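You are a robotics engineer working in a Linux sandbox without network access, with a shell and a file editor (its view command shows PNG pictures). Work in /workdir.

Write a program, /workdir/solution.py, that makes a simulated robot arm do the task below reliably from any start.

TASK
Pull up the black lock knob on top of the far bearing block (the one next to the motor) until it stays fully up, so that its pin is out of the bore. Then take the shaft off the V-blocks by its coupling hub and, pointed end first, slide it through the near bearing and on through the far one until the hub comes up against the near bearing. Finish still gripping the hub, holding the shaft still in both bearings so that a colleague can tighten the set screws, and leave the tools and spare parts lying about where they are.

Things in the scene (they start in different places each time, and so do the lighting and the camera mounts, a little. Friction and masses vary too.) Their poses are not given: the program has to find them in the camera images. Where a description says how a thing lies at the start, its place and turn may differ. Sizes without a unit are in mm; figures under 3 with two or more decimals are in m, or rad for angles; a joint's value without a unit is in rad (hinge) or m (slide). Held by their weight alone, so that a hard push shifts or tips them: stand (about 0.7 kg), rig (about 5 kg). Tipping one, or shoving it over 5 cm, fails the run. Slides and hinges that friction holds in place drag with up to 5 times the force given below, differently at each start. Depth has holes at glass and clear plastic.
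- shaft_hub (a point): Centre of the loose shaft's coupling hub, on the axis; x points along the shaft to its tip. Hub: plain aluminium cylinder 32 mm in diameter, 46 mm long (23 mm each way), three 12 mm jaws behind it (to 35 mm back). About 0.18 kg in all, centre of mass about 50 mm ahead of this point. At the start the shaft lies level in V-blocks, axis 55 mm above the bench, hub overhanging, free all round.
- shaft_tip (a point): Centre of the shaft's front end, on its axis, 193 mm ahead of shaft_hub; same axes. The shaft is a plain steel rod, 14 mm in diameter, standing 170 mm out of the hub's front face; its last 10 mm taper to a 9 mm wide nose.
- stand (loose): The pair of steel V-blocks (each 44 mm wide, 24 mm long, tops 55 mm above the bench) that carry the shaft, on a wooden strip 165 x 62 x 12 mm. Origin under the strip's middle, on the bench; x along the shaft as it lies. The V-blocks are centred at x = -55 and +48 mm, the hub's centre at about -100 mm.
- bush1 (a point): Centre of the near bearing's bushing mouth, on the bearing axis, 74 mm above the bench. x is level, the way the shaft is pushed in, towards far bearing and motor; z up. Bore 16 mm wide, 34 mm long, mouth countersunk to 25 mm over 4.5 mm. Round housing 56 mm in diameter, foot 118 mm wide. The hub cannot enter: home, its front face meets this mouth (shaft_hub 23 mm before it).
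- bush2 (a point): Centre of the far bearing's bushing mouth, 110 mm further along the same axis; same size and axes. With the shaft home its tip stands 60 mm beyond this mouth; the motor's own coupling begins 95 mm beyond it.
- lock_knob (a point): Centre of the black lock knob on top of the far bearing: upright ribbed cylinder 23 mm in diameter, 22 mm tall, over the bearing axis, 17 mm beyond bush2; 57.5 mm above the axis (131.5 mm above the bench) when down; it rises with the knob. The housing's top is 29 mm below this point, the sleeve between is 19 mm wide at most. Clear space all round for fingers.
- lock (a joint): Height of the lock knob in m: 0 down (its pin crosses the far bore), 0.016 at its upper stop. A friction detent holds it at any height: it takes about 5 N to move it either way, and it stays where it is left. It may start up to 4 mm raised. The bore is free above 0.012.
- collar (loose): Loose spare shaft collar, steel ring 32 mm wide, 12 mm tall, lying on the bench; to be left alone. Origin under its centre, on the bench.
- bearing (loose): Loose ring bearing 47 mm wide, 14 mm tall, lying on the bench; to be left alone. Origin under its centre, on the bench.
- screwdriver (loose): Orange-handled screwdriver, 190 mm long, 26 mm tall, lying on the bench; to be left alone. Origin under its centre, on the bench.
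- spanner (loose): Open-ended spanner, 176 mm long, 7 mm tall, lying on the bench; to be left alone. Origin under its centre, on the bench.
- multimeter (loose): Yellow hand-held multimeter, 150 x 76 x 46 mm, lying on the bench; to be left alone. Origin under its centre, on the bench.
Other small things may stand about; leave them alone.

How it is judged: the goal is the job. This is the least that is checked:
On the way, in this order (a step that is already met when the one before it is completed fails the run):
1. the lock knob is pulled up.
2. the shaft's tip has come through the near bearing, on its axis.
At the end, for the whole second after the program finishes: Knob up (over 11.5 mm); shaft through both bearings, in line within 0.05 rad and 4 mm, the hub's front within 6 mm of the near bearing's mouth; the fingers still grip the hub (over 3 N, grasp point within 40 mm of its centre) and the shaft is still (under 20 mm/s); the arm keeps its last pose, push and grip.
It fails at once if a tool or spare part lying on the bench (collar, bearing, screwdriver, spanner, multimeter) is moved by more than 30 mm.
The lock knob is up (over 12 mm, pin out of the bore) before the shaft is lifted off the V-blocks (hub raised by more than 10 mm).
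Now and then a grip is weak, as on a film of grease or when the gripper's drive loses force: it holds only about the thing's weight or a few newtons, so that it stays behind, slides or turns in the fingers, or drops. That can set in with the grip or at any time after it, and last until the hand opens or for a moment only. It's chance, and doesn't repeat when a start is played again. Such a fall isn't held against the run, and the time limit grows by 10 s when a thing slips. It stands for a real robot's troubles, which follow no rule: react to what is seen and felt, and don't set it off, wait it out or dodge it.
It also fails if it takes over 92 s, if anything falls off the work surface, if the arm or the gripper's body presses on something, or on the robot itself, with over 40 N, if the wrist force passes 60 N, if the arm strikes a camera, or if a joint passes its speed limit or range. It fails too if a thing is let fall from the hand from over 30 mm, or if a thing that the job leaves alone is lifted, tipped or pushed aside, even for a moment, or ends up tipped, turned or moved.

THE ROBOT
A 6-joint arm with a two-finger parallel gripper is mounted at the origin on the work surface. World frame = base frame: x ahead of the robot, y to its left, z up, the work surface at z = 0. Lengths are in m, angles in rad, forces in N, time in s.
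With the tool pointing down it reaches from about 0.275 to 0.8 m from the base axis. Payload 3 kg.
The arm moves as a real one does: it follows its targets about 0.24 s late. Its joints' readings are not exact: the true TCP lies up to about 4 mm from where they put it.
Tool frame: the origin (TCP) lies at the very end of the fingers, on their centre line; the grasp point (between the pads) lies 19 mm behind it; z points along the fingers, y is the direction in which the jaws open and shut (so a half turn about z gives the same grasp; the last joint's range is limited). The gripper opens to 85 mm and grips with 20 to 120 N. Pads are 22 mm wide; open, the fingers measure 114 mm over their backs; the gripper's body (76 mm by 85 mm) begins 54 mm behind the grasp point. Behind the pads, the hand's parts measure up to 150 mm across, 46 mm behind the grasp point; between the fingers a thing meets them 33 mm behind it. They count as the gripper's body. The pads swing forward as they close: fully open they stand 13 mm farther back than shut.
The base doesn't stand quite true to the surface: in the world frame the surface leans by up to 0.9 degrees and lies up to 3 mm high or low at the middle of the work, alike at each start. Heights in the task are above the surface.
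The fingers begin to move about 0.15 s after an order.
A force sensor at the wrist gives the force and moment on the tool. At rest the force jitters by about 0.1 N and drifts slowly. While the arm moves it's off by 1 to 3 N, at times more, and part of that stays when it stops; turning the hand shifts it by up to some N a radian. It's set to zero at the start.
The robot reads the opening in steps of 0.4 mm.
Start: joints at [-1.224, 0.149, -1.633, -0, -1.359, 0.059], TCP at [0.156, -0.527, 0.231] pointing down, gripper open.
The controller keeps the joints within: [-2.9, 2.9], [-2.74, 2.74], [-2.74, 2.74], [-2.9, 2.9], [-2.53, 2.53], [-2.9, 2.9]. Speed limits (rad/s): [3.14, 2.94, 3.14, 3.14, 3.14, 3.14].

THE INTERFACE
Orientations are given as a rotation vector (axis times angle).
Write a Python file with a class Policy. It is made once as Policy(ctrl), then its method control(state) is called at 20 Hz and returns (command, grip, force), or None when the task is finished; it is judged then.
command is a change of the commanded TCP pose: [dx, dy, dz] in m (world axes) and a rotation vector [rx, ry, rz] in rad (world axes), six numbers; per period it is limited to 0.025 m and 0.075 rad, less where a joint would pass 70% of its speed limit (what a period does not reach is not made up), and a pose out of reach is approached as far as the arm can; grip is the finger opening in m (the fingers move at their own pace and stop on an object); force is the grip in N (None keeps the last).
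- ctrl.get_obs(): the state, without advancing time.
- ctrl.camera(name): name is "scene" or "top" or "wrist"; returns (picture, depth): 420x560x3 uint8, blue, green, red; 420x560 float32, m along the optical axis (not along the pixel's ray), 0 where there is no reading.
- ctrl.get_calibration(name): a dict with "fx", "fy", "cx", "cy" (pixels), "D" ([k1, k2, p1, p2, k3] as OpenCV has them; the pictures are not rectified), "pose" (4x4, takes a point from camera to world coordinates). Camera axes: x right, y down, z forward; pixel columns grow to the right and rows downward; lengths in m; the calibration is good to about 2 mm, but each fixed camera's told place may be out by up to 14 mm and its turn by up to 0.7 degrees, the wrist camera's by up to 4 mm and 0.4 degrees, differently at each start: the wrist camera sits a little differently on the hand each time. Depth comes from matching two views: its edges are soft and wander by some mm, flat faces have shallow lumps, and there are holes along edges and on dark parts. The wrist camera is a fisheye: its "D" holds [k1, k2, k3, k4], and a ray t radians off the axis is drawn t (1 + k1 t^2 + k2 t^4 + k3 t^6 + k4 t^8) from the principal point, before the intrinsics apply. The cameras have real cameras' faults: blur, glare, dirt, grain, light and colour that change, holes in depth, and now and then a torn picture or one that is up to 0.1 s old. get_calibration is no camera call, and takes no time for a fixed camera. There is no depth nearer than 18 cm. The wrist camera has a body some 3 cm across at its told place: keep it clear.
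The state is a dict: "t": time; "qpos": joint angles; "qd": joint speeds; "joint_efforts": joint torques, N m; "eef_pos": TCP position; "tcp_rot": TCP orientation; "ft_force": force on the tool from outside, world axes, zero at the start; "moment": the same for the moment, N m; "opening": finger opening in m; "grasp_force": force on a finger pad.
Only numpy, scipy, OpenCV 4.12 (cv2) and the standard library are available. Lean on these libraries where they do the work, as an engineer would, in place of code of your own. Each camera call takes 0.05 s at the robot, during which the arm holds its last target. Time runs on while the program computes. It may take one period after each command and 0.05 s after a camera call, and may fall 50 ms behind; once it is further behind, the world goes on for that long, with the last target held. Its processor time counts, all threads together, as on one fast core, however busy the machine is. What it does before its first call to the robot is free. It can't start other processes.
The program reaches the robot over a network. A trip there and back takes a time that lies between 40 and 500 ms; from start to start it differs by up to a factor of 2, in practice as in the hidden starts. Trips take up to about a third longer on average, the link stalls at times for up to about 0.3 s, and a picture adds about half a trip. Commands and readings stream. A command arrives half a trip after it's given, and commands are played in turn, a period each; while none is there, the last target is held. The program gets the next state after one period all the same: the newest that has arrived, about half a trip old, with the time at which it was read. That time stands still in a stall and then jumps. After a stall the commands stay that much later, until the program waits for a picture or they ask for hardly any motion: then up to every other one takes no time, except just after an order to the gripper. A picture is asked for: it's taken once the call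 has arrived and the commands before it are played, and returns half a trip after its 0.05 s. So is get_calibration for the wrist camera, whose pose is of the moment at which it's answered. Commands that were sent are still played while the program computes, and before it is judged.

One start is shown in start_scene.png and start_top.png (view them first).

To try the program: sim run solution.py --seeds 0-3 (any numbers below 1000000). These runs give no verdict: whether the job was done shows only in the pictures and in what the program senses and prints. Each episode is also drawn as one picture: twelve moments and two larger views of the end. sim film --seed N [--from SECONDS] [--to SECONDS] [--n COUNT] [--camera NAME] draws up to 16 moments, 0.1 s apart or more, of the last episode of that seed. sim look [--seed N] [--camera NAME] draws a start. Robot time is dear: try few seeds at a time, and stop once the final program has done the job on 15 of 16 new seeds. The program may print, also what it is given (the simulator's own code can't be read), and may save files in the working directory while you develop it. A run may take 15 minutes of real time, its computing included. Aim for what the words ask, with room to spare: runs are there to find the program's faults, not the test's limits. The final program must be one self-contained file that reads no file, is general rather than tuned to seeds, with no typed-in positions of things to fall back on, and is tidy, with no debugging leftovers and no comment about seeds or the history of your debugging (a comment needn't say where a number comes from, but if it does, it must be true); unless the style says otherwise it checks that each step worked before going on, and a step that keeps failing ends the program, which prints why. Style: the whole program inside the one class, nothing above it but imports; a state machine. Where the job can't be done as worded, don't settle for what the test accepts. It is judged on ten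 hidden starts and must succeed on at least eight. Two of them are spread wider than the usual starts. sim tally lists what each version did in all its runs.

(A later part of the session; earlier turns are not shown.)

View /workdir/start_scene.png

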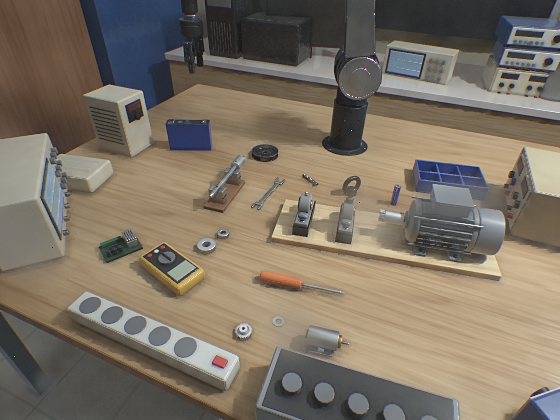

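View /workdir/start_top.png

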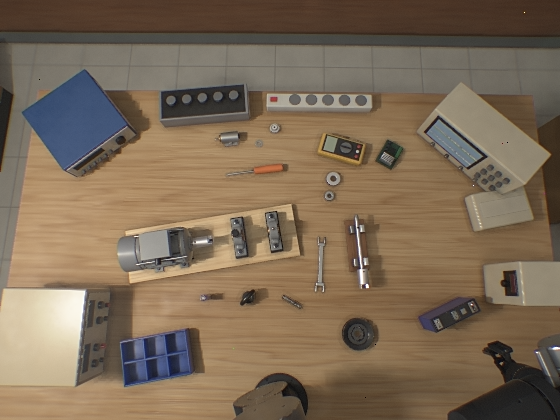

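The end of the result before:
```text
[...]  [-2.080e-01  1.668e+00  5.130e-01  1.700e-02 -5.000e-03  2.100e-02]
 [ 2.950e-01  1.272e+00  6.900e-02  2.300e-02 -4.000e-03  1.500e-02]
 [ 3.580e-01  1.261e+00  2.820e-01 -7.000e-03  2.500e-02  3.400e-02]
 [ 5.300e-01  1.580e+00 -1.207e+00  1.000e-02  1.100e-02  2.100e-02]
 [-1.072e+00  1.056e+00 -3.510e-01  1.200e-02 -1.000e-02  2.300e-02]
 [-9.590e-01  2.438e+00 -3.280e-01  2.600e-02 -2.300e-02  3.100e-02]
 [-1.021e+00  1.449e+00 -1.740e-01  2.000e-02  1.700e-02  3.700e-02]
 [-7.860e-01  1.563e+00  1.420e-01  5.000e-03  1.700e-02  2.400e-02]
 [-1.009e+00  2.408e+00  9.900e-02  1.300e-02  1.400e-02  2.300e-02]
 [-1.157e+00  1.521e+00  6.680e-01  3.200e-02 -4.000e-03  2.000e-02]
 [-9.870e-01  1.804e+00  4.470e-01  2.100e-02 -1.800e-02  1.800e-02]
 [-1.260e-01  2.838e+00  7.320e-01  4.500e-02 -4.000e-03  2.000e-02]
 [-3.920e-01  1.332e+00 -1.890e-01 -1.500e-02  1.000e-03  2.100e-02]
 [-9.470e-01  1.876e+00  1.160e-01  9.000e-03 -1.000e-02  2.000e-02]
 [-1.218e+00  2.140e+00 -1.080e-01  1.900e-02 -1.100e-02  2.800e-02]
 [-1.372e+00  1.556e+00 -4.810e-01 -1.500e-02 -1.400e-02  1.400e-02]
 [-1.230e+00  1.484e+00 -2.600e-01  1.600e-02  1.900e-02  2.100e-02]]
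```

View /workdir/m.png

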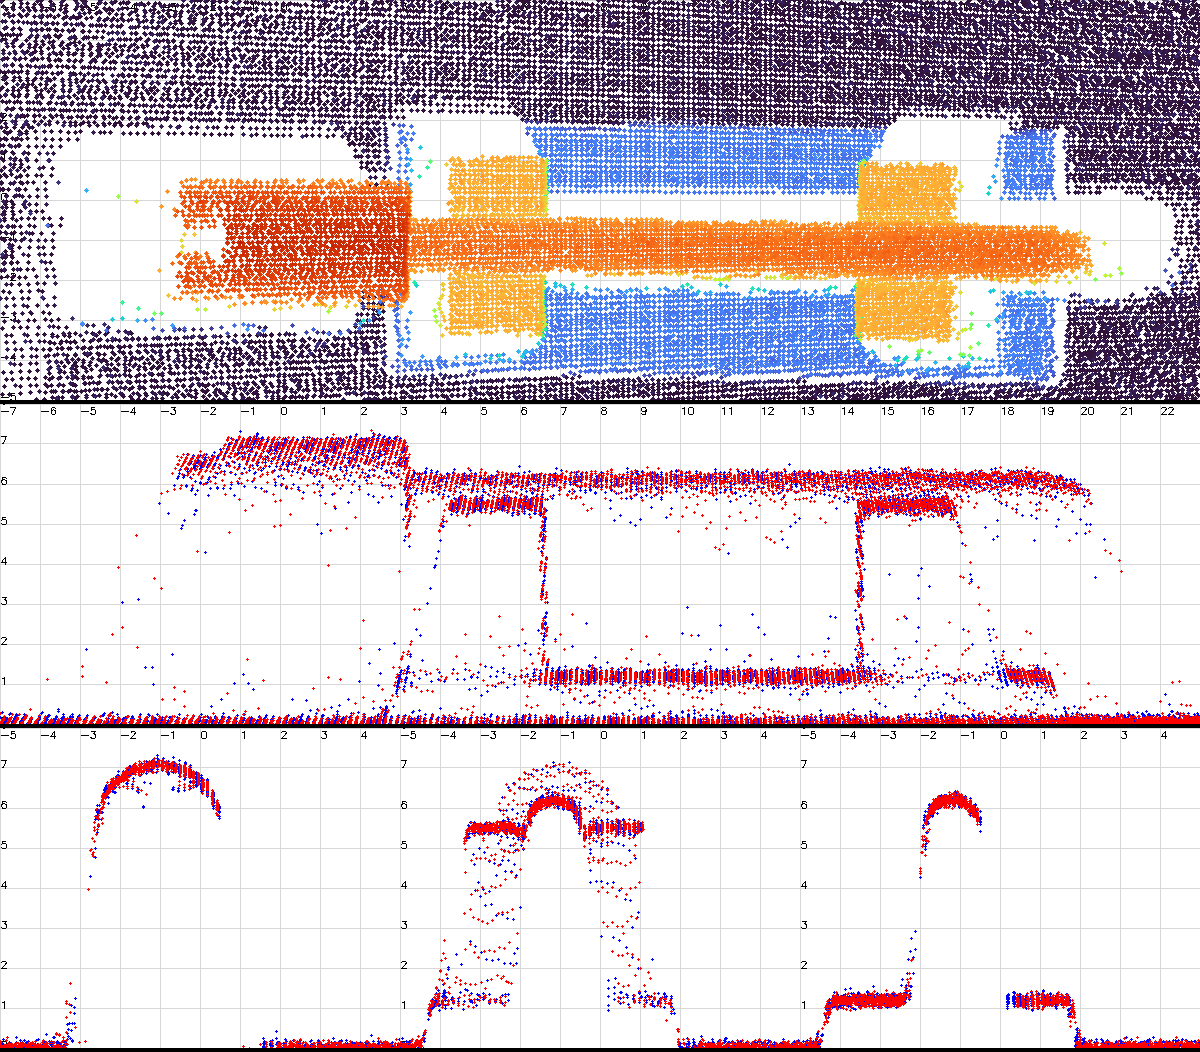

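```bash
cd /workdir; cat > solution.py <<'E'
import cv2
import numpy as np
from scipy.optimize import least_squares
from scipy.spatial.transform import Rotation


class Policy:
    DT = 0.05
    AXIS_HEIGHT = 0.074
    KNOB_X = 0.127
    KNOB_TOP = 0.1425
    KNOB_STROKE = 0.016
    V_HEIGHT = 0.055
    HUB_RADIUS = 0.016
    HUB_FRONT = 0.023
    ROD_RADIUS = 0.007
    TIP = 0.193

    OPEN = 0.085
    AJAR = 0.056
    RIG_VIEW = 0.235
    CARRY_HEIGHT = 0.10
    STANDOFF = 0.015
    PAD_DEPTH = 0.015
    HUB_GRIP = 100.0

    def __init__(self, ctrl):
        self.ctrl = ctrl
        self.state = ctrl.get_obs()
        self.history = [self.state]
        self.target = self.tool()
        self.grip, self.force = self.OPEN, 40.0
        self.rays, self.camera_pose = {}, {}
        for name in ("top", "scene", "wrist"):
            calibration = ctrl.get_calibration(name)
            self.rays[name] = self.pixel_rays(calibration, name == "wrist")
            self.camera_pose[name] = np.array(calibration["pose"])
        self.mount = np.linalg.inv(self.tool()) @ self.camera_pose.pop("wrist")
        self.visits = {}
        self.step = self.survey()

    def control(self, state):
        self.state = state
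        self.history = self.history[-20:] + [state]
        while self.step is not None:
            try:
                return next(self.step), self.grip, self.force
            except StopIteration as ended:
                self.enter(ended.value)
        return None

    def enter(self, following):
        self.step = None
        if following is None:
            return
        name = following.__name__
        self.visits[name] = self.visits.get(name, 0) + 1
        self.say(name)
        if self.visits[name] > 4:
            self.say("giving up")
        else:
            self.step = following()

    def say(self, text):
        print(f"[{self.state['t']:5.1f} s] {text}")

    # ---- states
    def survey(self):
        yield from self.wait(self.DT)
        points, bench = self.level(self.cloud("top"))
        heights = self.height_map(points, (0.5, 0.0), (0.45, 0.62), 0.005)
        turns = np.radians(np.arange(0, 360, 6))
        rig = self.match(heights, self.rig_relief, (-0.04, 0.30, 0.07), turns)
        shaft = self.match(heights, self.stand_relief, (-0.05, 0.21, 0.04), turns)
        self.rig = self.fit_rig(points, bench, bench @ rig)
        self.shaft = bench @ shaft @ self.frame(z=self.V_HEIGHT)
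        self.fixed_rig = {"top": self.rig}
        self.fixed_rig["scene"] = self.fit_rig(*self.level(self.cloud("scene")), self.rig)
        return self.measure_rig

    def measure_rig(self):
        views = []
        for x, yaw in ((0.10, np.pi), (0.055, 0.0)):
            yield from self.move(self.upright(self.rig @ self.frame(x, 0, self.RIG_VIEW, yaw)))
            yield from self.settle()
            points, bench = self.level(self.cloud("wrist"))
            views.append((self.tool(), self.fit_rig(points, bench, self.rig)))
        camera = self.frame(*self.mount[:3, 3])

        def shift(p):
            return camera @ self.pose([p[0], p[1], 0], [p[2], p[3], 0]) @ np.linalg.inv(camera)

        def rigs(p):
            return [tool @ shift(p) @ np.linalg.inv(tool) @ rig for tool, rig in views]

        fit = least_squares(lambda p: self.difference(*rigs(p)), np.zeros(4))
        print(fit.x.round(4), fit.fun.round(4))
        first, second = rigs(fit.x)
        self.rig = self.blend(first, second, 0.5)
        self.mount = shift(fit.x) @ self.mount
        for name, seen in self.fixed_rig.items():
            self.camera_pose[name] = self.rig @ np.linalg.inv(seen) @ self.camera_pose[name]
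        self.knob = self.knob_height()
        print('knob', self.knob)
        return self.pull_knob

    def pull_knob(self):
        low = self.KNOB_TOP - 0.024 + self.knob
        self.grip, self.force = self.AJAR, 30.0
        over = lambda z: self.rig @ self.frame(self.KNOB_X, 0, z) @ self.pose(turn=[np.pi, 0, 0])
        yield from self.move(over(0.175))
        yield from self.move(over(low), 0.1)
        yield from self.settle()
        self.grip = 0.0
        yield from self.wait(1.0)
        yield from self.move(over(low + self.KNOB_STROKE - self.knob + 0.002), 0.012)
        yield from self.wait(0.8)
        self.grip = self.AJAR
        yield from self.wait(0.6)
        yield from self.move(over(0.19))
        yield from self.move(self.upright(self.rig @ self.frame(0.085, 0, self.RIG_VIEW)))
        yield from self.settle()
        print('knob', self.knob_height())
        return self.locate_shaft

    def locate_shaft(self):
        yield from self.move(self.upright(self.shaft @ self.frame(0.03, 0, 0.125)))
        yield from self.settle()
        points, bench = self.level(self.cloud("wrist"))
        guess = np.linalg.inv(bench) @ self.shaft
        heights = self.height_map(points, (guess @ [0.08, 0, 0, 1])[:2], (0.17, 0.17), 0.0025)
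        turns = self.yaw(guess) + np.radians(np.arange(-8, 9, 2))
        guess = self.match(heights, self.stand_relief, (-0.05, 0.21, 0.04), turns)
        self.shaft = bench @ self.fit_shaft(points, guess @ self.frame(z=self.V_HEIGHT))
        print('shaft', self.difference(self.shaft, bench @ guess).round(4))
        return self.grasp_hub

    def grasp_hub(self):
        grasp = self.shaft @ self.pose([-0.002, 0, -self.PAD_DEPTH], [np.pi, 0, 0])
        yield from self.move(grasp @ self.frame(z=-0.05))
        yield from self.move(grasp, 0.1)
        yield from self.settle()
        self.grip, self.force = 0.0, self.HUB_GRIP
        yield from self.wait(1.0)
        self.hold = np.linalg.inv(self.tool()) @ self.shaft
        self.hold[1, 3] = 0.0
        print('hold', self.difference(self.hold, np.linalg.inv(grasp) @ self.shaft).round(4))
        yield from self.move(self.frame(z=0.045) @ self.target, 0.12)
        yield from self.settle()
        self.cloud("scene"), self.cloud("top")
        return self.carry

    def at_bore(self, tip, rise=0.0):
        return self.rig @ self.frame(tip - self.TIP, 0, self.AXIS_HEIGHT + rise) @ np.linalg.inv(self.hold)

    def carry(self):
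        yield from self.move(self.at_bore(-0.03, 0.026), 0.25, pivot=self.hold @ self.frame(self.TIP))
        yield from self.move(self.at_bore(-self.STANDOFF), 0.1)
        yield from self.settle()
        self.cloud("scene"), self.cloud("top")
        return self.insert

    def insert(self):
        zero = self.wrench()
        for tip in np.r_[np.arange(-self.STANDOFF, 0.164, 0.001), np.arange(0.164, 0.176, 0.00015)]:
            yield self.command(self.at_bore(tip))
            if np.linalg.norm((self.wrench(2) - zero)[:3]) > 9:
                break
        print('tip', tip)
        yield from self.wait(1.0)

    # ---- motion
    def tool(self):
        return self.pose(self.state["eef_pos"], self.state["tcp_rot"])

    def wrench(self, samples=5):
        return np.mean([np.r_[s["ft_force"], s["moment"]] for s in self.history[-samples:]], axis=0)

    def command(self, target):
        change = self.difference(target, self.target)
        self.target = target
        return change

    def wait(self, seconds):
        for _ in range(round(seconds / self.DT)):
            yield np.zeros(6)

    def settle(self):
        yield from self.wait(0.3)
        for _ in range(30):
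            if np.abs(self.state["qd"]).max() < 0.012 and np.linalg.norm(self.difference(self.tool(), self.target)[:3]) < 0.003:
                break
            yield np.zeros(6)

    def twist(self, tool):
        return self.wrap(np.arctan2(tool[1, 3], tool[0, 3]) - self.yaw(tool))

    def move(self, goal, speed=0.45, pivot=np.eye(4)):
        start = self.target
        bearing = [np.arctan2(p[1, 3], p[0, 3]) for p in (start, goal)]
        spin = bearing[1] - bearing[0] - self.twist(goal) + self.twist(start)
        a, b = start @ pivot, goal @ pivot
        lean = Rotation.from_matrix((self.frame(yaw=spin) @ a)[:3, :3].T @ b[:3, :3]).as_rotvec()
        distance = max(np.linalg.norm((goal - start)[:3, 3]), np.linalg.norm((b - a)[:3, 3]))
        cruise = max(distance / speed, (abs(spin) + np.linalg.norm(lean)) / 1.4, 0.1)
        profile = np.convolve(np.ones(int(np.ceil(cruise / self.DT))), np.ones(6))
        for u in np.cumsum(profile) / profile.sum():
            pose = self.frame(yaw=spin * u) @ a @ self.pose(turn=lean * u)
            pose[:3, 3] = (a + (b - a) * u)[:3, 3]
            yield self.command(pose @ np.linalg.inv(pivot))

    # ---- perception
    @staticmethod
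    def pixel_rays(calibration, fisheye):
        c = calibration
        matrix = np.array([[c["fx"], 0, c["cx"]], [0, c["fy"], c["cy"]], [0, 0, 1]])
        pixels = np.dstack(np.meshgrid(np.arange(560.0), np.arange(420.0))).reshape(-1, 1, 2)
        undistort = cv2.fisheye.undistortPoints if fisheye else cv2.undistortPoints
        flat = undistort(pixels, matrix, np.array(c["D"], float)).reshape(420, 560, 2)
        return np.dstack([flat, np.ones((420, 560))])

    def cloud(self, name):
        _, depth = self.ctrl.camera(name)
        self.state = self.ctrl.get_obs()
        camera = self.tool() @ self.mount if name == "wrist" else self.camera_pose[name]
        seen = depth > 0
        points = self.apply(camera, self.rays[name][seen] * depth[seen, None])
        return points[(np.abs(points - [0.5, 0, 0.13]) < [0.45, 0.62, 0.17]).all(axis=1)]

    def level(self, points):
        low = points[::5][np.abs(points[::5, 2]) < 0.03]
        terms = np.c_[low[:, :2], np.ones(len(low))]
        plane = np.array([0, 0, np.median(low[:, 2])])
        for gate in (0.012, 0.007, 0.004, 0.003, 0.003):
            near = np.abs(terms @ plane - low[:, 2]) < gate
            plane = np.linalg.lstsq(terms[near], low[near, 2], rcond=None)[0]
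        bench = self.pose([0, 0, plane[2]], [plane[1], -plane[0], 0])
        return self.apply(np.linalg.inv(bench), points), bench

    @staticmethod
    def height_map(points, centre, half_size, cell):
        corner = np.subtract(centre, half_size)
        size = np.round(np.multiply(half_size, 2 / cell)).astype(int)
        index = np.round((points[:, :2] - corner) / cell).astype(int)
        inside = ((index >= 0) & (index < size)).all(axis=1)
        grid = np.full(size, -1.0, np.float32)
        np.maximum.at(grid, tuple(index[inside].T), points[inside, 2].astype(np.float32))
        filled = np.maximum(cv2.dilate(grid, np.ones((3, 3))), 0)
        return np.where(grid < -0.5, filled, grid), corner, cell

    def match(self, heights, relief, extent, turns):
        grid, corner, cell = heights
        back, front, side = extent
        middle = (back + front) / 2
        n = int(np.hypot(front - middle, side) / cell) + 1
        u, v = np.mgrid[-n:n + 1, -n:n + 1] * cell
        found = []
        for turn in turns:
            x = u * np.cos(turn) + v * np.sin(turn) + middle
            y = v * np.cos(turn) - u * np.sin(turn)
            mask = ((x > back) & (x < front) & (np.abs(y) < side)).astype(np.float32)
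            cost = cv2.matchTemplate(grid, relief(x, np.abs(y)).astype(np.float32), cv2.TM_SQDIFF, mask=mask)
            cell_index = np.unravel_index(cost.argmin(), cost.shape)
            found.append((cost.min() / mask.sum(), *(corner + np.add(cell_index, n) * cell), turn))
        cost, x, y, turn = min(found)
        print('match', np.sqrt(cost))
        return self.frame(x, y, 0, turn) @ self.frame(-middle)

    def rig_relief(self, x, y):
        block = np.minimum(np.abs(x - 0.017), np.abs(x - self.KNOB_X))
        return np.select(
            [np.hypot(x - self.KNOB_X, y) < 0.012, (block < 0.015) & (y < 0.028), (block < 0.02) & (y < 0.062),
             (x > 0.275) & (y < 0.055), (x > 0.205) & (y < 0.017)],
            [0.144, 0.098, 0.058, 0.12, 0.087], 0.018)

    def stand_relief(self, x, y):
        block = np.minimum(np.abs(x - 0.045), np.abs(x - 0.148))
        return np.select(
            [(x > -0.033) & (x < self.HUB_FRONT) & (y < self.HUB_RADIUS), (x > 0) & (x < self.TIP) & (y < 0.008),
             (block < 0.012) & (y < 0.022), (np.abs(x - 0.1) < 0.0825) & (y < 0.031)],
            [0.068, 0.06, 0.055, 0.012], 0.0)

    @staticmethod
    def solid(*faces):
        faces = np.stack(faces)
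        return np.linalg.norm(np.maximum(faces, 0), axis=0) + np.minimum(faces.max(axis=0), 0)

    def rig_distance(self, points):
        x, y, z = points[:, 0], np.abs(points[:, 1]), points[:, 2]
        block = np.minimum(np.abs(x - 0.017), np.abs(x - self.KNOB_X))
        radius = np.hypot(y, z - self.AXIS_HEIGHT)
        return np.min([
            self.solid(block - 0.020, y - 0.063, z - 0.044),
            self.solid(block - 0.018, y - 0.059, z - 0.056),
            self.solid(block - 0.011, y - 0.040, z - 0.066),
            self.solid(np.hypot(block, y - 0.047) - 0.006, z - 0.064),
            self.solid(block - 0.013, radius - 0.028),
            self.solid(block - 0.017, radius - 0.013),
            self.solid(np.abs(x - 0.24) - 0.023, radius - 0.016)], axis=0)

    def shaft_distance(self, points):
        x, radius = points[:, 0], np.hypot(points[:, 1], points[:, 2])
        taper = 0.25 * np.clip(x - self.TIP + 0.01, 0, 0.01)
        return np.minimum(self.solid(np.abs(x) - self.HUB_FRONT, radius - self.HUB_RADIUS),
                          self.solid(-x, x - self.TIP, radius - self.ROD_RADIUS + taper))

    def refine(self, points, pose, distance, change, count, gates):
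        for gate in gates:
            local = self.apply(np.linalg.inv(pose), points)
            local = local[np.abs(distance(local)) < gate]
            local = local[::len(local) // 1500 + 1]
            fit = least_squares(lambda p: distance(self.apply(np.linalg.inv(change(p)), local)), np.zeros(count),
                                loss="soft_l1" if gate > 0.005 else "cauchy", f_scale=0.001, x_scale="jac", max_nfev=25)
            pose = pose @ change(fit.x)
        print('refine', len(local), np.median(np.abs(fit.fun)).round(5))
        return pose

    def fit_rig(self, points, bench, guess):
        guess = np.linalg.inv(bench) @ guess
        pose = self.frame(guess[0, 3], guess[1, 3], 0, self.yaw(guess))
        local = self.apply(np.linalg.inv(pose), points)
        points = points[(np.abs(local - [0.11, 0, 0.068]) < [0.15, 0.095, 0.038]).all(axis=1)]
        return bench @ self.refine(points, pose, self.rig_distance,
                                   lambda p: self.frame(p[0], p[1], 0, p[2]), 3, (0.03, 0.008, 0.003))

    def fit_shaft(self, points, guess):
        local = self.apply(np.linalg.inv(guess), points)
        points = points[(np.abs(local - [0.087, 0, 0.014]) < [0.113, 0.022, 0.012]).all(axis=1)]
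        return self.refine(points, guess, self.shaft_distance,
                           lambda p: self.pose(p[:3], [0, p[3], p[4]]), 5, (0.005, 0.003, 0.002))

    def knob_height(self):
        local = self.apply(np.linalg.inv(self.rig), self.cloud("wrist"))
        top = local[(np.hypot(local[:, 0] - self.KNOB_X, local[:, 1]) < 0.008) & (local[:, 2] > 0.135), 2]
        print(len(top))
        return np.median(top) - self.KNOB_TOP if len(top) > 10 else None

    # ---- geometry
    @staticmethod
    def pose(place=(0, 0, 0), turn=(0, 0, 0)):
        matrix = np.eye(4)
        matrix[:3, :3] = cv2.Rodrigues(np.array(turn, float))[0]
        matrix[:3, 3] = place
        return matrix

    def frame(self, x=0.0, y=0.0, z=0.0, yaw=0.0):
        return self.pose([x, y, z], [0, 0, yaw])

    def upright(self, pose):
        return self.frame(*pose[:3, 3], self.yaw(pose)) @ self.pose(turn=[np.pi, 0, 0])

    def blend(self, a, b, share):
        change = self.difference(b, a) * share
        pose = self.pose(turn=change[3:]) @ a
        pose[:3, 3] = a[:3, 3] + change[:3]
        return pose

    @staticmethod
    def difference(a, b):
        return np.r_[(a - b)[:3, 3], Rotation.from_matrix(a[:3, :3] @ b[:3, :3].T).as_rotvec()]

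    @staticmethod
    def apply(pose, points):
        return points @ pose[:3, :3].T + pose[:3, 3]

    @staticmethod
    def yaw(pose):
        return np.arctan2(pose[1, 0], pose[0, 0])

    @staticmethod
    def wrap(angle):
        return (angle + np.pi) % (2 * np.pi) - np.pi
E
cat > wrap.py <<'E'

import pickle, os, time
Base=Policy
class Spy:
    def __init__(s,c): s.c=c; s.pics=[]; s.cal={}
    def get_obs(s): return s.c.get_obs()
    def get_calibration(s,n):
        s.cal[n]=s.c.get_calibration(n); return s.cal[n]
    def camera(s,n):
        im,d=s.c.camera(n); p=s.p
        s.pics.append(dict(n=n,im=im,d=d,o=s.c.get_obs(),step=p.step.__name__,mount=p.mount.copy(),cp=dict(p.camera_pose),hold=getattr(p,'hold',None),rig=getattr(p,'rig',None),shaft=getattr(p,'shaft',None)))
        return im,d
class Logged(Base):
    def __init__(s,c):
        s.spy=Spy(c); s.spy.p=s; s.tr=[]
        Base.__init__(s,s.spy)
    def dump(s):
        k=len(os.listdir('data')); print('log',k)
        keep={n:v for n,v in s.__dict__.items() if isinstance(v,(np.ndarray,float))}
        pickle.dump(dict(pics=s.spy.pics,cal=s.spy.cal,tr=s.tr,keep=keep),open(f'data/r{k}.pkl','wb'))
    def control(s,st):
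        try: r=Base.control(s,st)
        except Exception:
            s.dump(); raise
        s.tr.append((st,s.target,s.grip,s.step.__name__ if s.step else ''))
        if r is None or (st['t']>89 and not hasattr(s,'late')): s.late=1; s.dump()
        return r
Policy=Logged
E
cat > x_wiggle.py <<'E'
class Policy(Logged):
    def insert(s):
        yield from Logged.insert(s)
        return s.wiggle
    def wiggle(s):
        home=s.at_bore(0.160)
        yield from s.move(home,0.02); yield from s.wait(.7)
        z=s.wrench()
        for ax in (1,2):
            for sg in (1,-1):
                for u in np.arange(0,0.005,0.00015):
                    yield s.command(s.frame(*(s.rig[:3,ax]*sg*u))@home)
                    if np.linalg.norm((s.wrench(2)-z)[:3])>8: break
                yield from s.move(home,0.01); yield from s.wait(.4)
E
cat > plot.py <<'E'
import sys,pickle,numpy as np,cv2
from scipy.spatial.transform import Rotation as R
def plot(k,t0=0,t1=200,out='m.png'):
    D=pickle.load(open(f'data/r{k}.pkl','rb')); tr=[x for x in D['tr'] if t0<=x[0]['t']<=t1]; rig=D['keep']['rig']; Q=rig[:3,:3]
    t=np.array([x[0]['t'] for x in tr]); g=lambda n:np.array([x[0][n] for x in tr])
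    P=(g('eef_pos')-rig[:3,3])@Q*1e3; C=(np.array([x[1][:3,3] for x in tr])-rig[:3,3])@Q*1e3
    E=np.array([(R.from_rotvec(x[0]['tcp_rot'])*R.from_matrix(Q@np.diag([1,-1,-1])).inv()).as_rotvec() for x in tr])@Q*1e3
    rows=[('F',g('ft_force')@Q),('M',g('moment')@Q),('x',np.c_[P[:,0],C[:,0]]),('y',np.c_[P[:,1],C[:,1]]),('z',np.c_[P[:,2],C[:,2]]),('rot',E),('open,grasp',np.c_[g('opening')*1e3,g('grasp_force')])]
    W,H=1600,190; ims=[]
    for n,A in rows:
        im=np.full((H,W,3),255,np.uint8); lo,hi=A.min(),A.max()+1e-6
        X=lambda v:(60+(v-t[0])/(t[-1]-t[0])*(W-70)); Y=lambda v:H-10-(v-lo)/(hi-lo)*(H-20)
        for v in np.linspace(lo,hi,6): cv2.line(im,(60,int(Y(v))),(W,int(Y(v))),(220,)*3); cv2.putText(im,f'{v:.2f}',(0,int(Y(v))+3),0,.4,(0,0,0))
        for v in range(int(t[0])+1,int(t[-1])+1): cv2.line(im,(int(X(v)),0),(int(X(v)),H),(220,)*3); cv2.putText(im,str(v),(int(X(v)),H-1),0,.35,(0,0,0))
        for a,c in zip(A.T,[(0,0,255),(0,160,0),(255,0,0)]): cv2.polylines(im,[np.c_[X(t),Y(a)].astype(np.int32)],False,c,1,cv2.LINE_AA)
        cv2.putText(im,n,(70,14),0,.5,(0,0,0)); ims.append(im)
    cv2.imwrite(out,np.vstack(ims))
if __name__=='__main__': plot(sys.argv[1],float(sys.argv[2]),float(sys.argv[3]),*sys.argv[4:])
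E
cat solution.py wrap.py x_wiggle.py > dev.py; sim run dev.py --seeds 1
```

```text
seed 1: ran (44.28 s, 0.69 s of it while the program computed)
  peaks (forces smoothed over 0.04 s; joint_speed as a share of its limit): {'wrist_N': 16.73, 'joint_speed': 0.45}
  printed:
    match 0.01565285
    match 0.015152577
    refine 796 0.00133
    refine 840 0.00106
    [  1.0 s] measure_rig
    refine 1176 0.00055
    refine 1194 0.0006
    [ 0.0019  0.0025 -0.0027  0.    ] [ 0.      0.      0.0001  0.      0.     -0.0007]
    172
    knob 0.002550428811344402
    [  8.6 s] pull_knob
    163
    knob 0.006304684174902431
    [ 16.1 s] locate_shaft
    match 0.014382155
    refine 1195 0.00043
    shaft [ 0.0009  0.0005  0.0547  0.0003 -0.0023  0.0026]
    [ 18.7 s] grasp_hub
    hold [-0.      0.      0.0006  0.     -0.0011  0.0001]
    [ 23.5 s] carry
    [ 26.8 s] insert
    tip 0.13300000000000012
    [ 35.3 s] wiggle
    log 3
seed 1 drawn, picture: /workdir/pics/film_4_1.png
1 run
```

```bash
cd /workdir; python3 plot.py 3 10 16 m.png; python3 plot.py 3 19 45 m2.png
```

View /workdir/m.png

View /workdir/m2.png

View /workdir/pics/film_4_1.png

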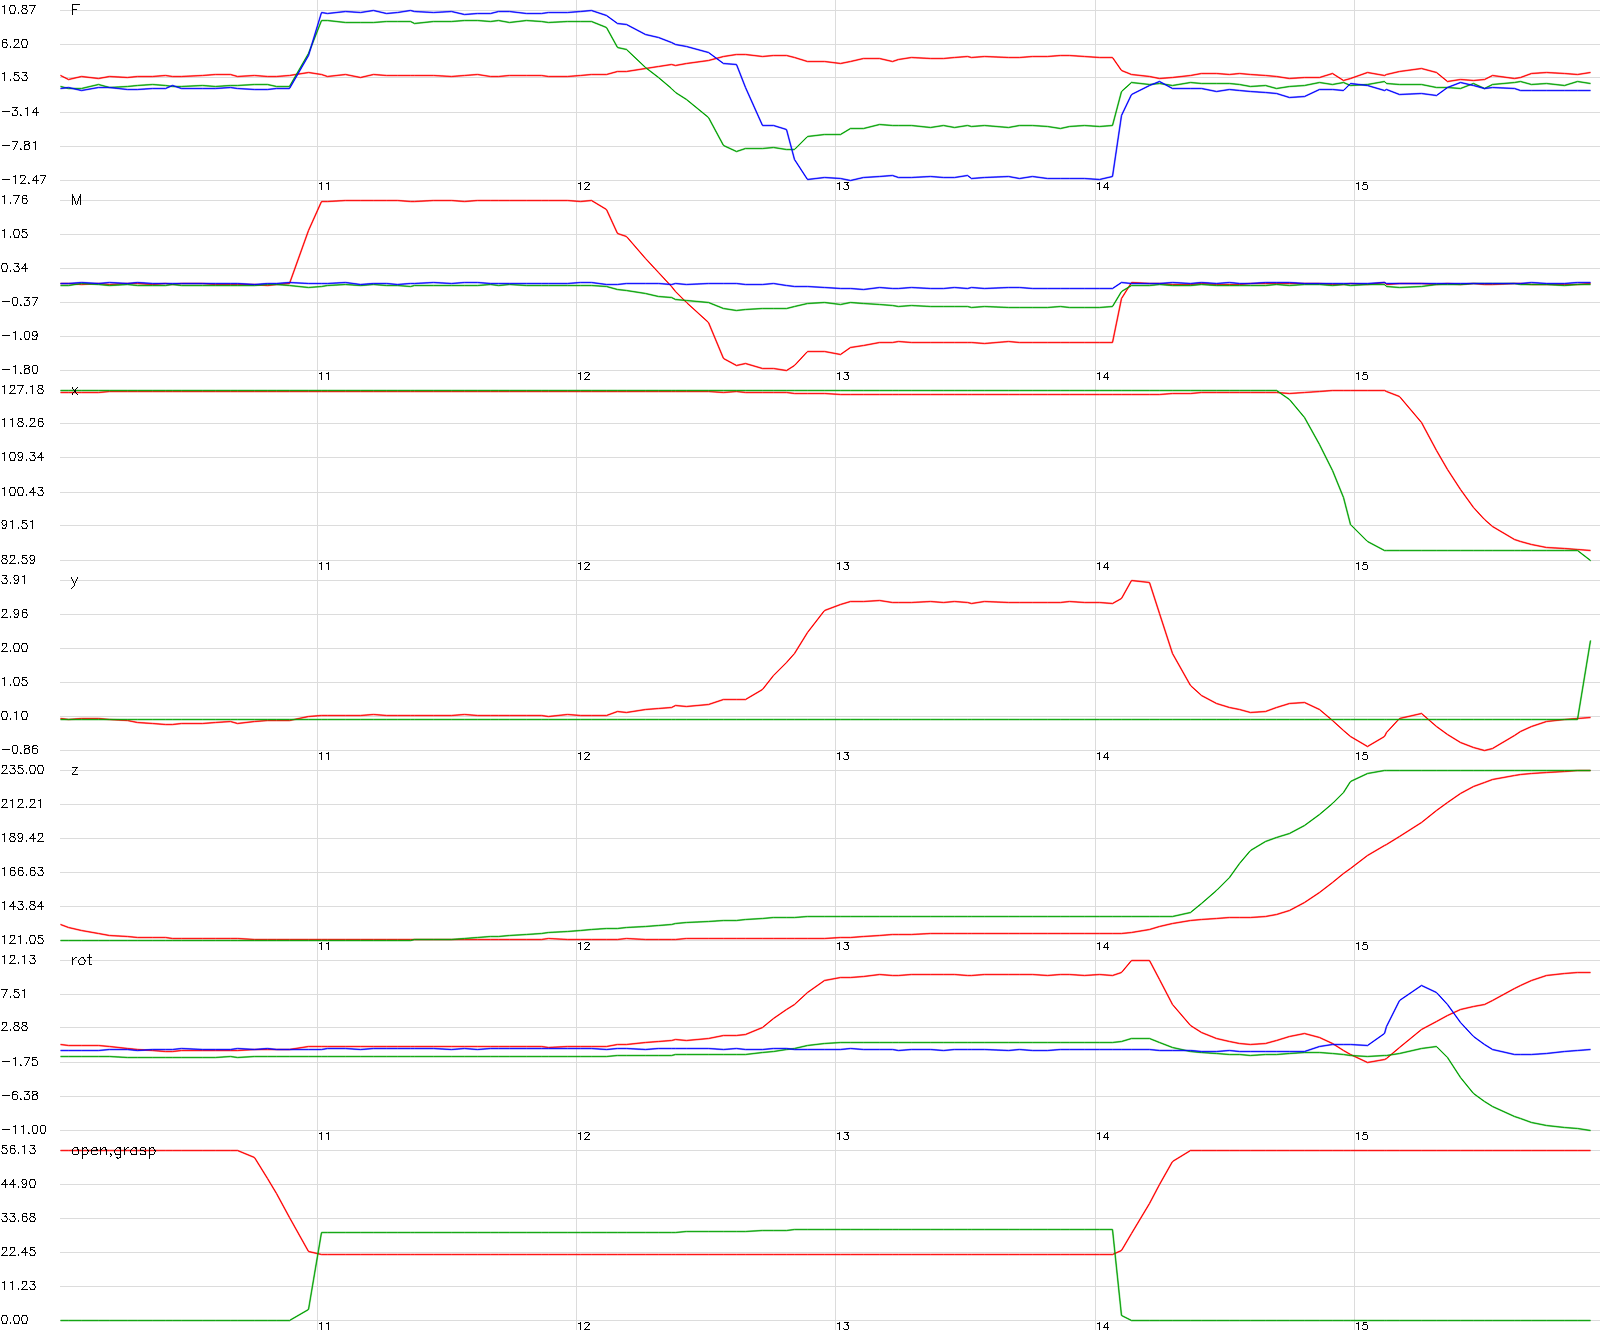

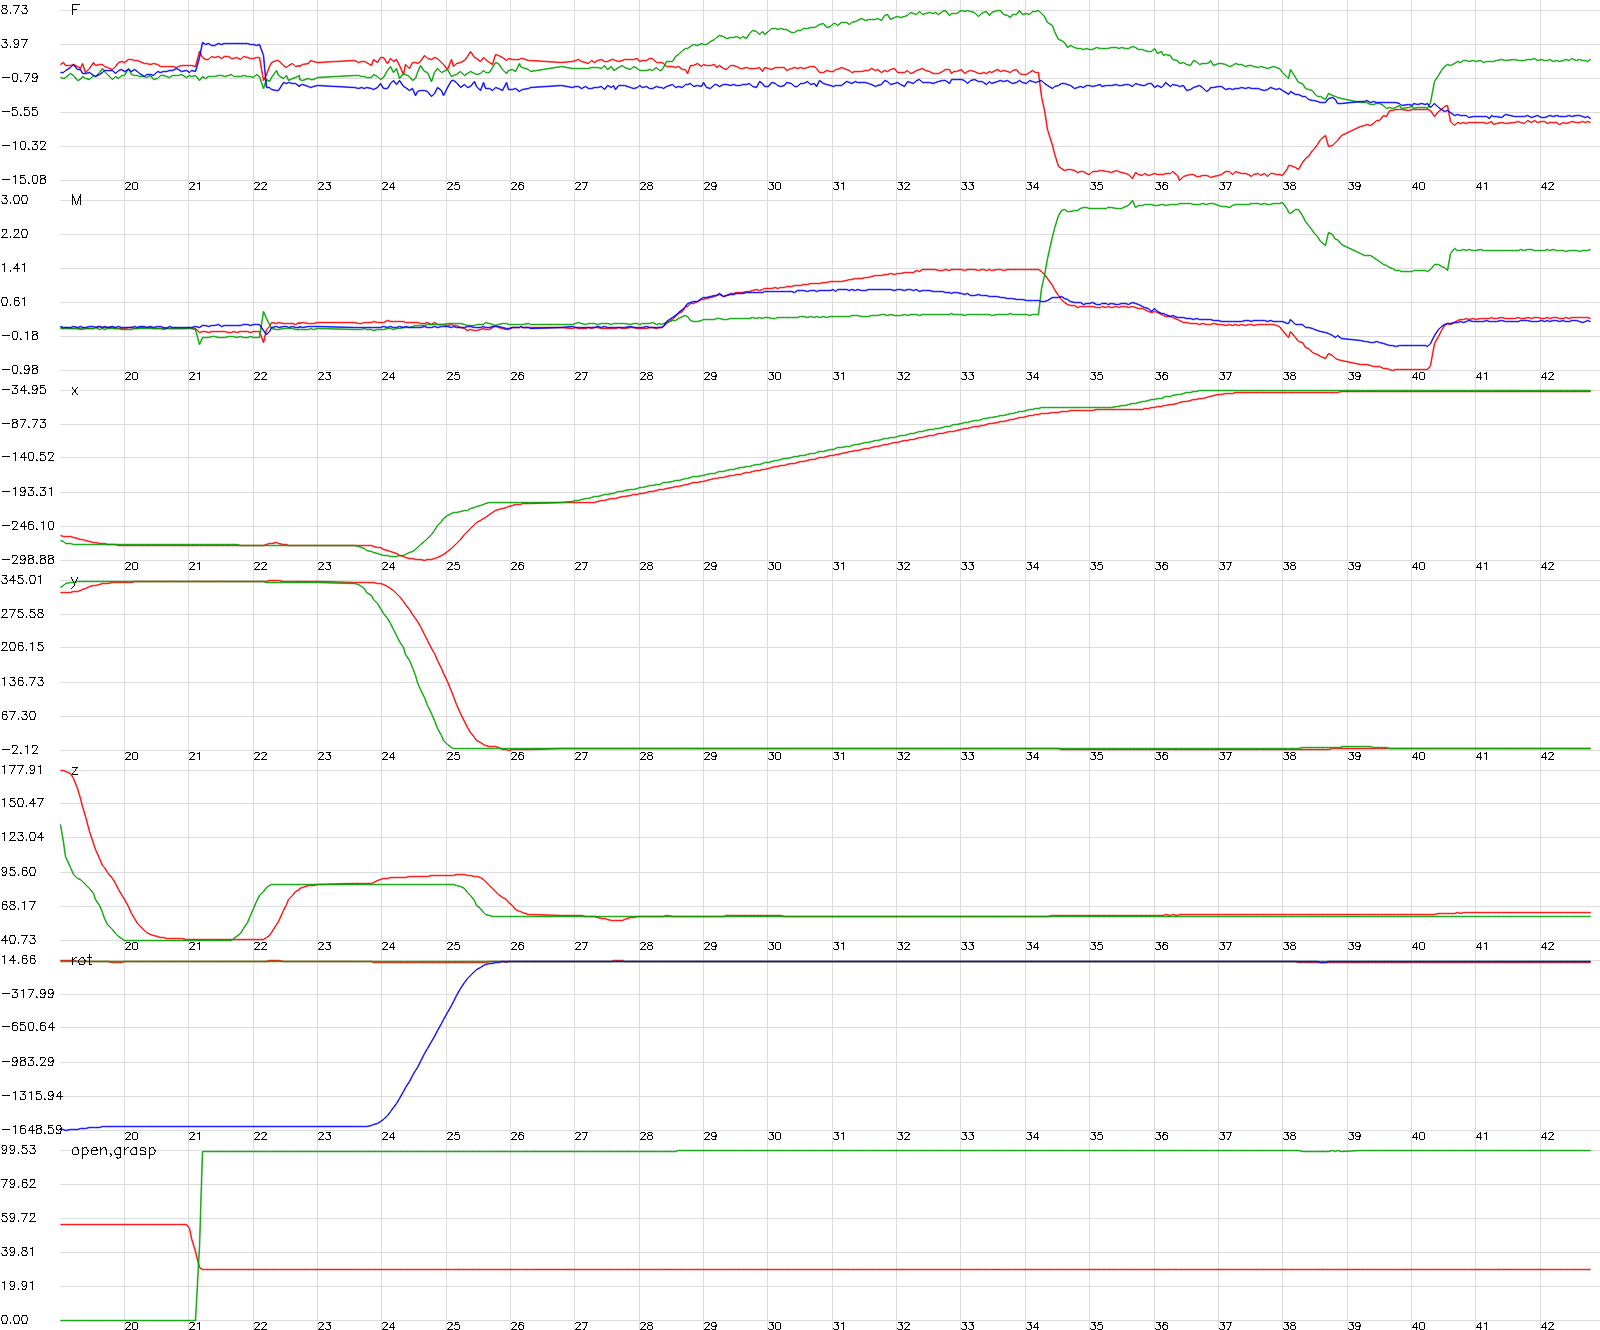

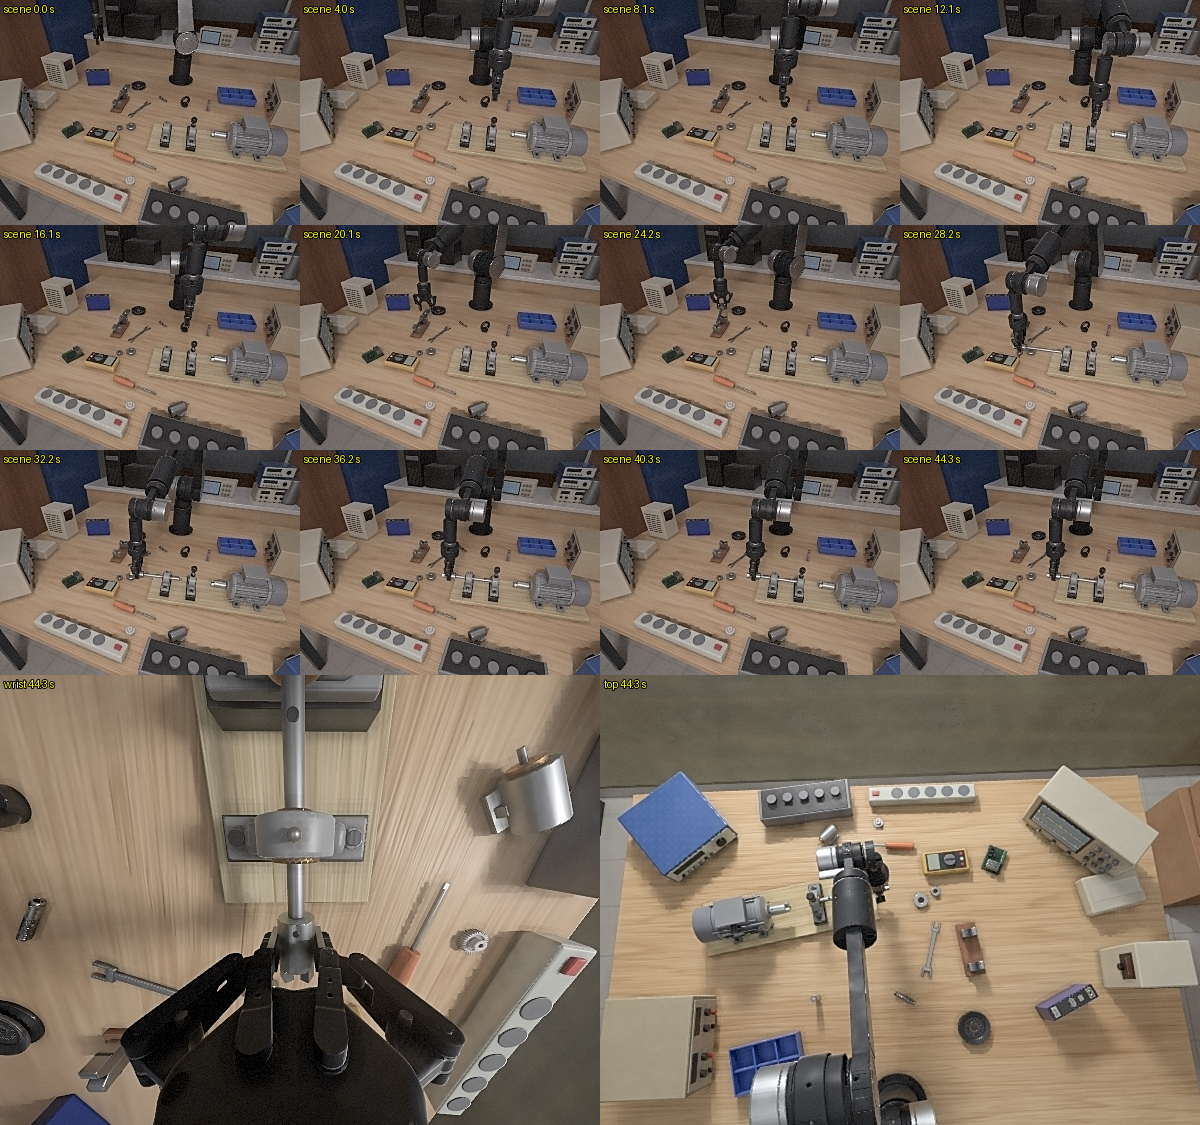

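```bash
cd /workdir; cat > ident.py <<'E'
import pickle,numpy as np,cv2
from scipy.optimize import least_squares
from scipy.spatial.transform import Rotation as R
D=pickle.load(open('data/r3.pkl','rb')); tr=D['tr']
g=lambda n:np.array([x[0][n] for x in tr]); q=g('qpos');P=g('eef_pos');t=g('t');tau=g('joint_efforts')
def T(p=(0,0,0),r=(0,0,0)):
    M=np.eye(4);M[:3,:3]=cv2.Rodrigues(np.array(r,float))[0];M[:3,3]=p;return M
def fk(q,a):
    return T((0,0,a[0]),(0,0,q[0]))@T((a[5],a[4],0),(0,q[1],0))@T((a[6],0,a[1]),(0,-q[2],0))@T((a[7],0,a[2]),(0,0,q[3]))@T(r=(0,-q[4],0))@T((a[8],0,a[3]),(0,0,q[5]))
if __name__=='__main__':
    print(q[0],q[1]@[0,1,-1,0,-1,0])
    f=least_squares(lambda a:np.concatenate([fk(qq,a)[:3,3]-p for qq,p in zip(q[::5],P[::5])]),[.3,.4,.3,.3,0,0,0,0,0]); print(f.x.round(4),f.fun.std())
    print(fk(q[0],f.x)[:3,:3],R.from_rotvec(tr[0][0]['tcp_rot']).as_matrix()); np.save('a.npy',f.x)
E
python3 ident.py
cat > off.py <<'E'
import pickle,numpy as np,cv2,importlib,solution
class Fake:
    def __init__(s,D): s.D=D; s.pic=None
    def get_obs(s): return s.pic['o'] if s.pic else s.D['tr'][0][0]
    def get_calibration(s,n): return s.D['cal'][n]
    def camera(s,n): return s.pic['im'],s.pic['d']
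def load(k):
    D=pickle.load(open(f'data/r{k}.pkl','rb')); c=Fake(D); p=solution.Policy(c)
    def use(i):
        c.pic=x=D['pics'][i]; p.mount=x['mount']; p.camera_pose=x['cp']; p.rig=x['rig'];p.hold=x['hold'];p.shaft=x['shaft']; return p.cloud(x['n'])
    return D,p,use
E
python3 -c "
from off import *
D,p,use=load(3)
print([(x['n'],x['step']) for x in D['pics']])
for i in (4,5):
  r=p.fit_rig(*p.level(use(i)),D['keep']['rig']); print(p.difference(np.linalg.inv(D['keep']['rig'])@r,np.eye(4)).round(4))
"
```

```text
[-1.22410541e+00  1.49614671e-01 -1.63353820e+00  6.60813149e-05
 -1.35949690e+00  5.89380964e-02] 3.1426464519398527
[ 2.825e-01  3.770e-01  5.036e-01  3.185e-01 -3.240e-02  1.400e-03
 -6.000e-04 -2.000e-04  1.000e-04] 9.352756653510883e-05
[[-2.83784680e-01  9.58887984e-01 -2.98427322e-04]
 [ 9.58887446e-01  2.83784837e-01  1.01617395e-03]
 [ 1.05908614e-03  2.21638679e-06 -9.99999439e-01]] [[ 2.83784681e-01 -9.58887984e-01 -2.98427322e-04]
 [-9.58887446e-01 -2.83784837e-01  1.01617395e-03]
 [-1.05908614e-03 -2.21638705e-06 -9.99999439e-01]]
[('top', 'survey'), ('scene', 'survey'), ('wrist', 'measure_rig'), ('wrist', 'measure_rig'), ('wrist', 'measure_rig'), ('wrist', 'pull_knob'), ('wrist', 'locate_shaft'), ('scene', 'grasp_hub'), ('top', 'grasp_hub'), ('scene', 'carry'), ('top', 'carry')]
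refine 1191 0.00057
[-0.0007 -0.      0.0001 -0.0002  0.0013 -0.0004]
refine 1128 0.00056
[-0.0012  0.0037  0.0002 -0.0001  0.001  -0.0081]
```

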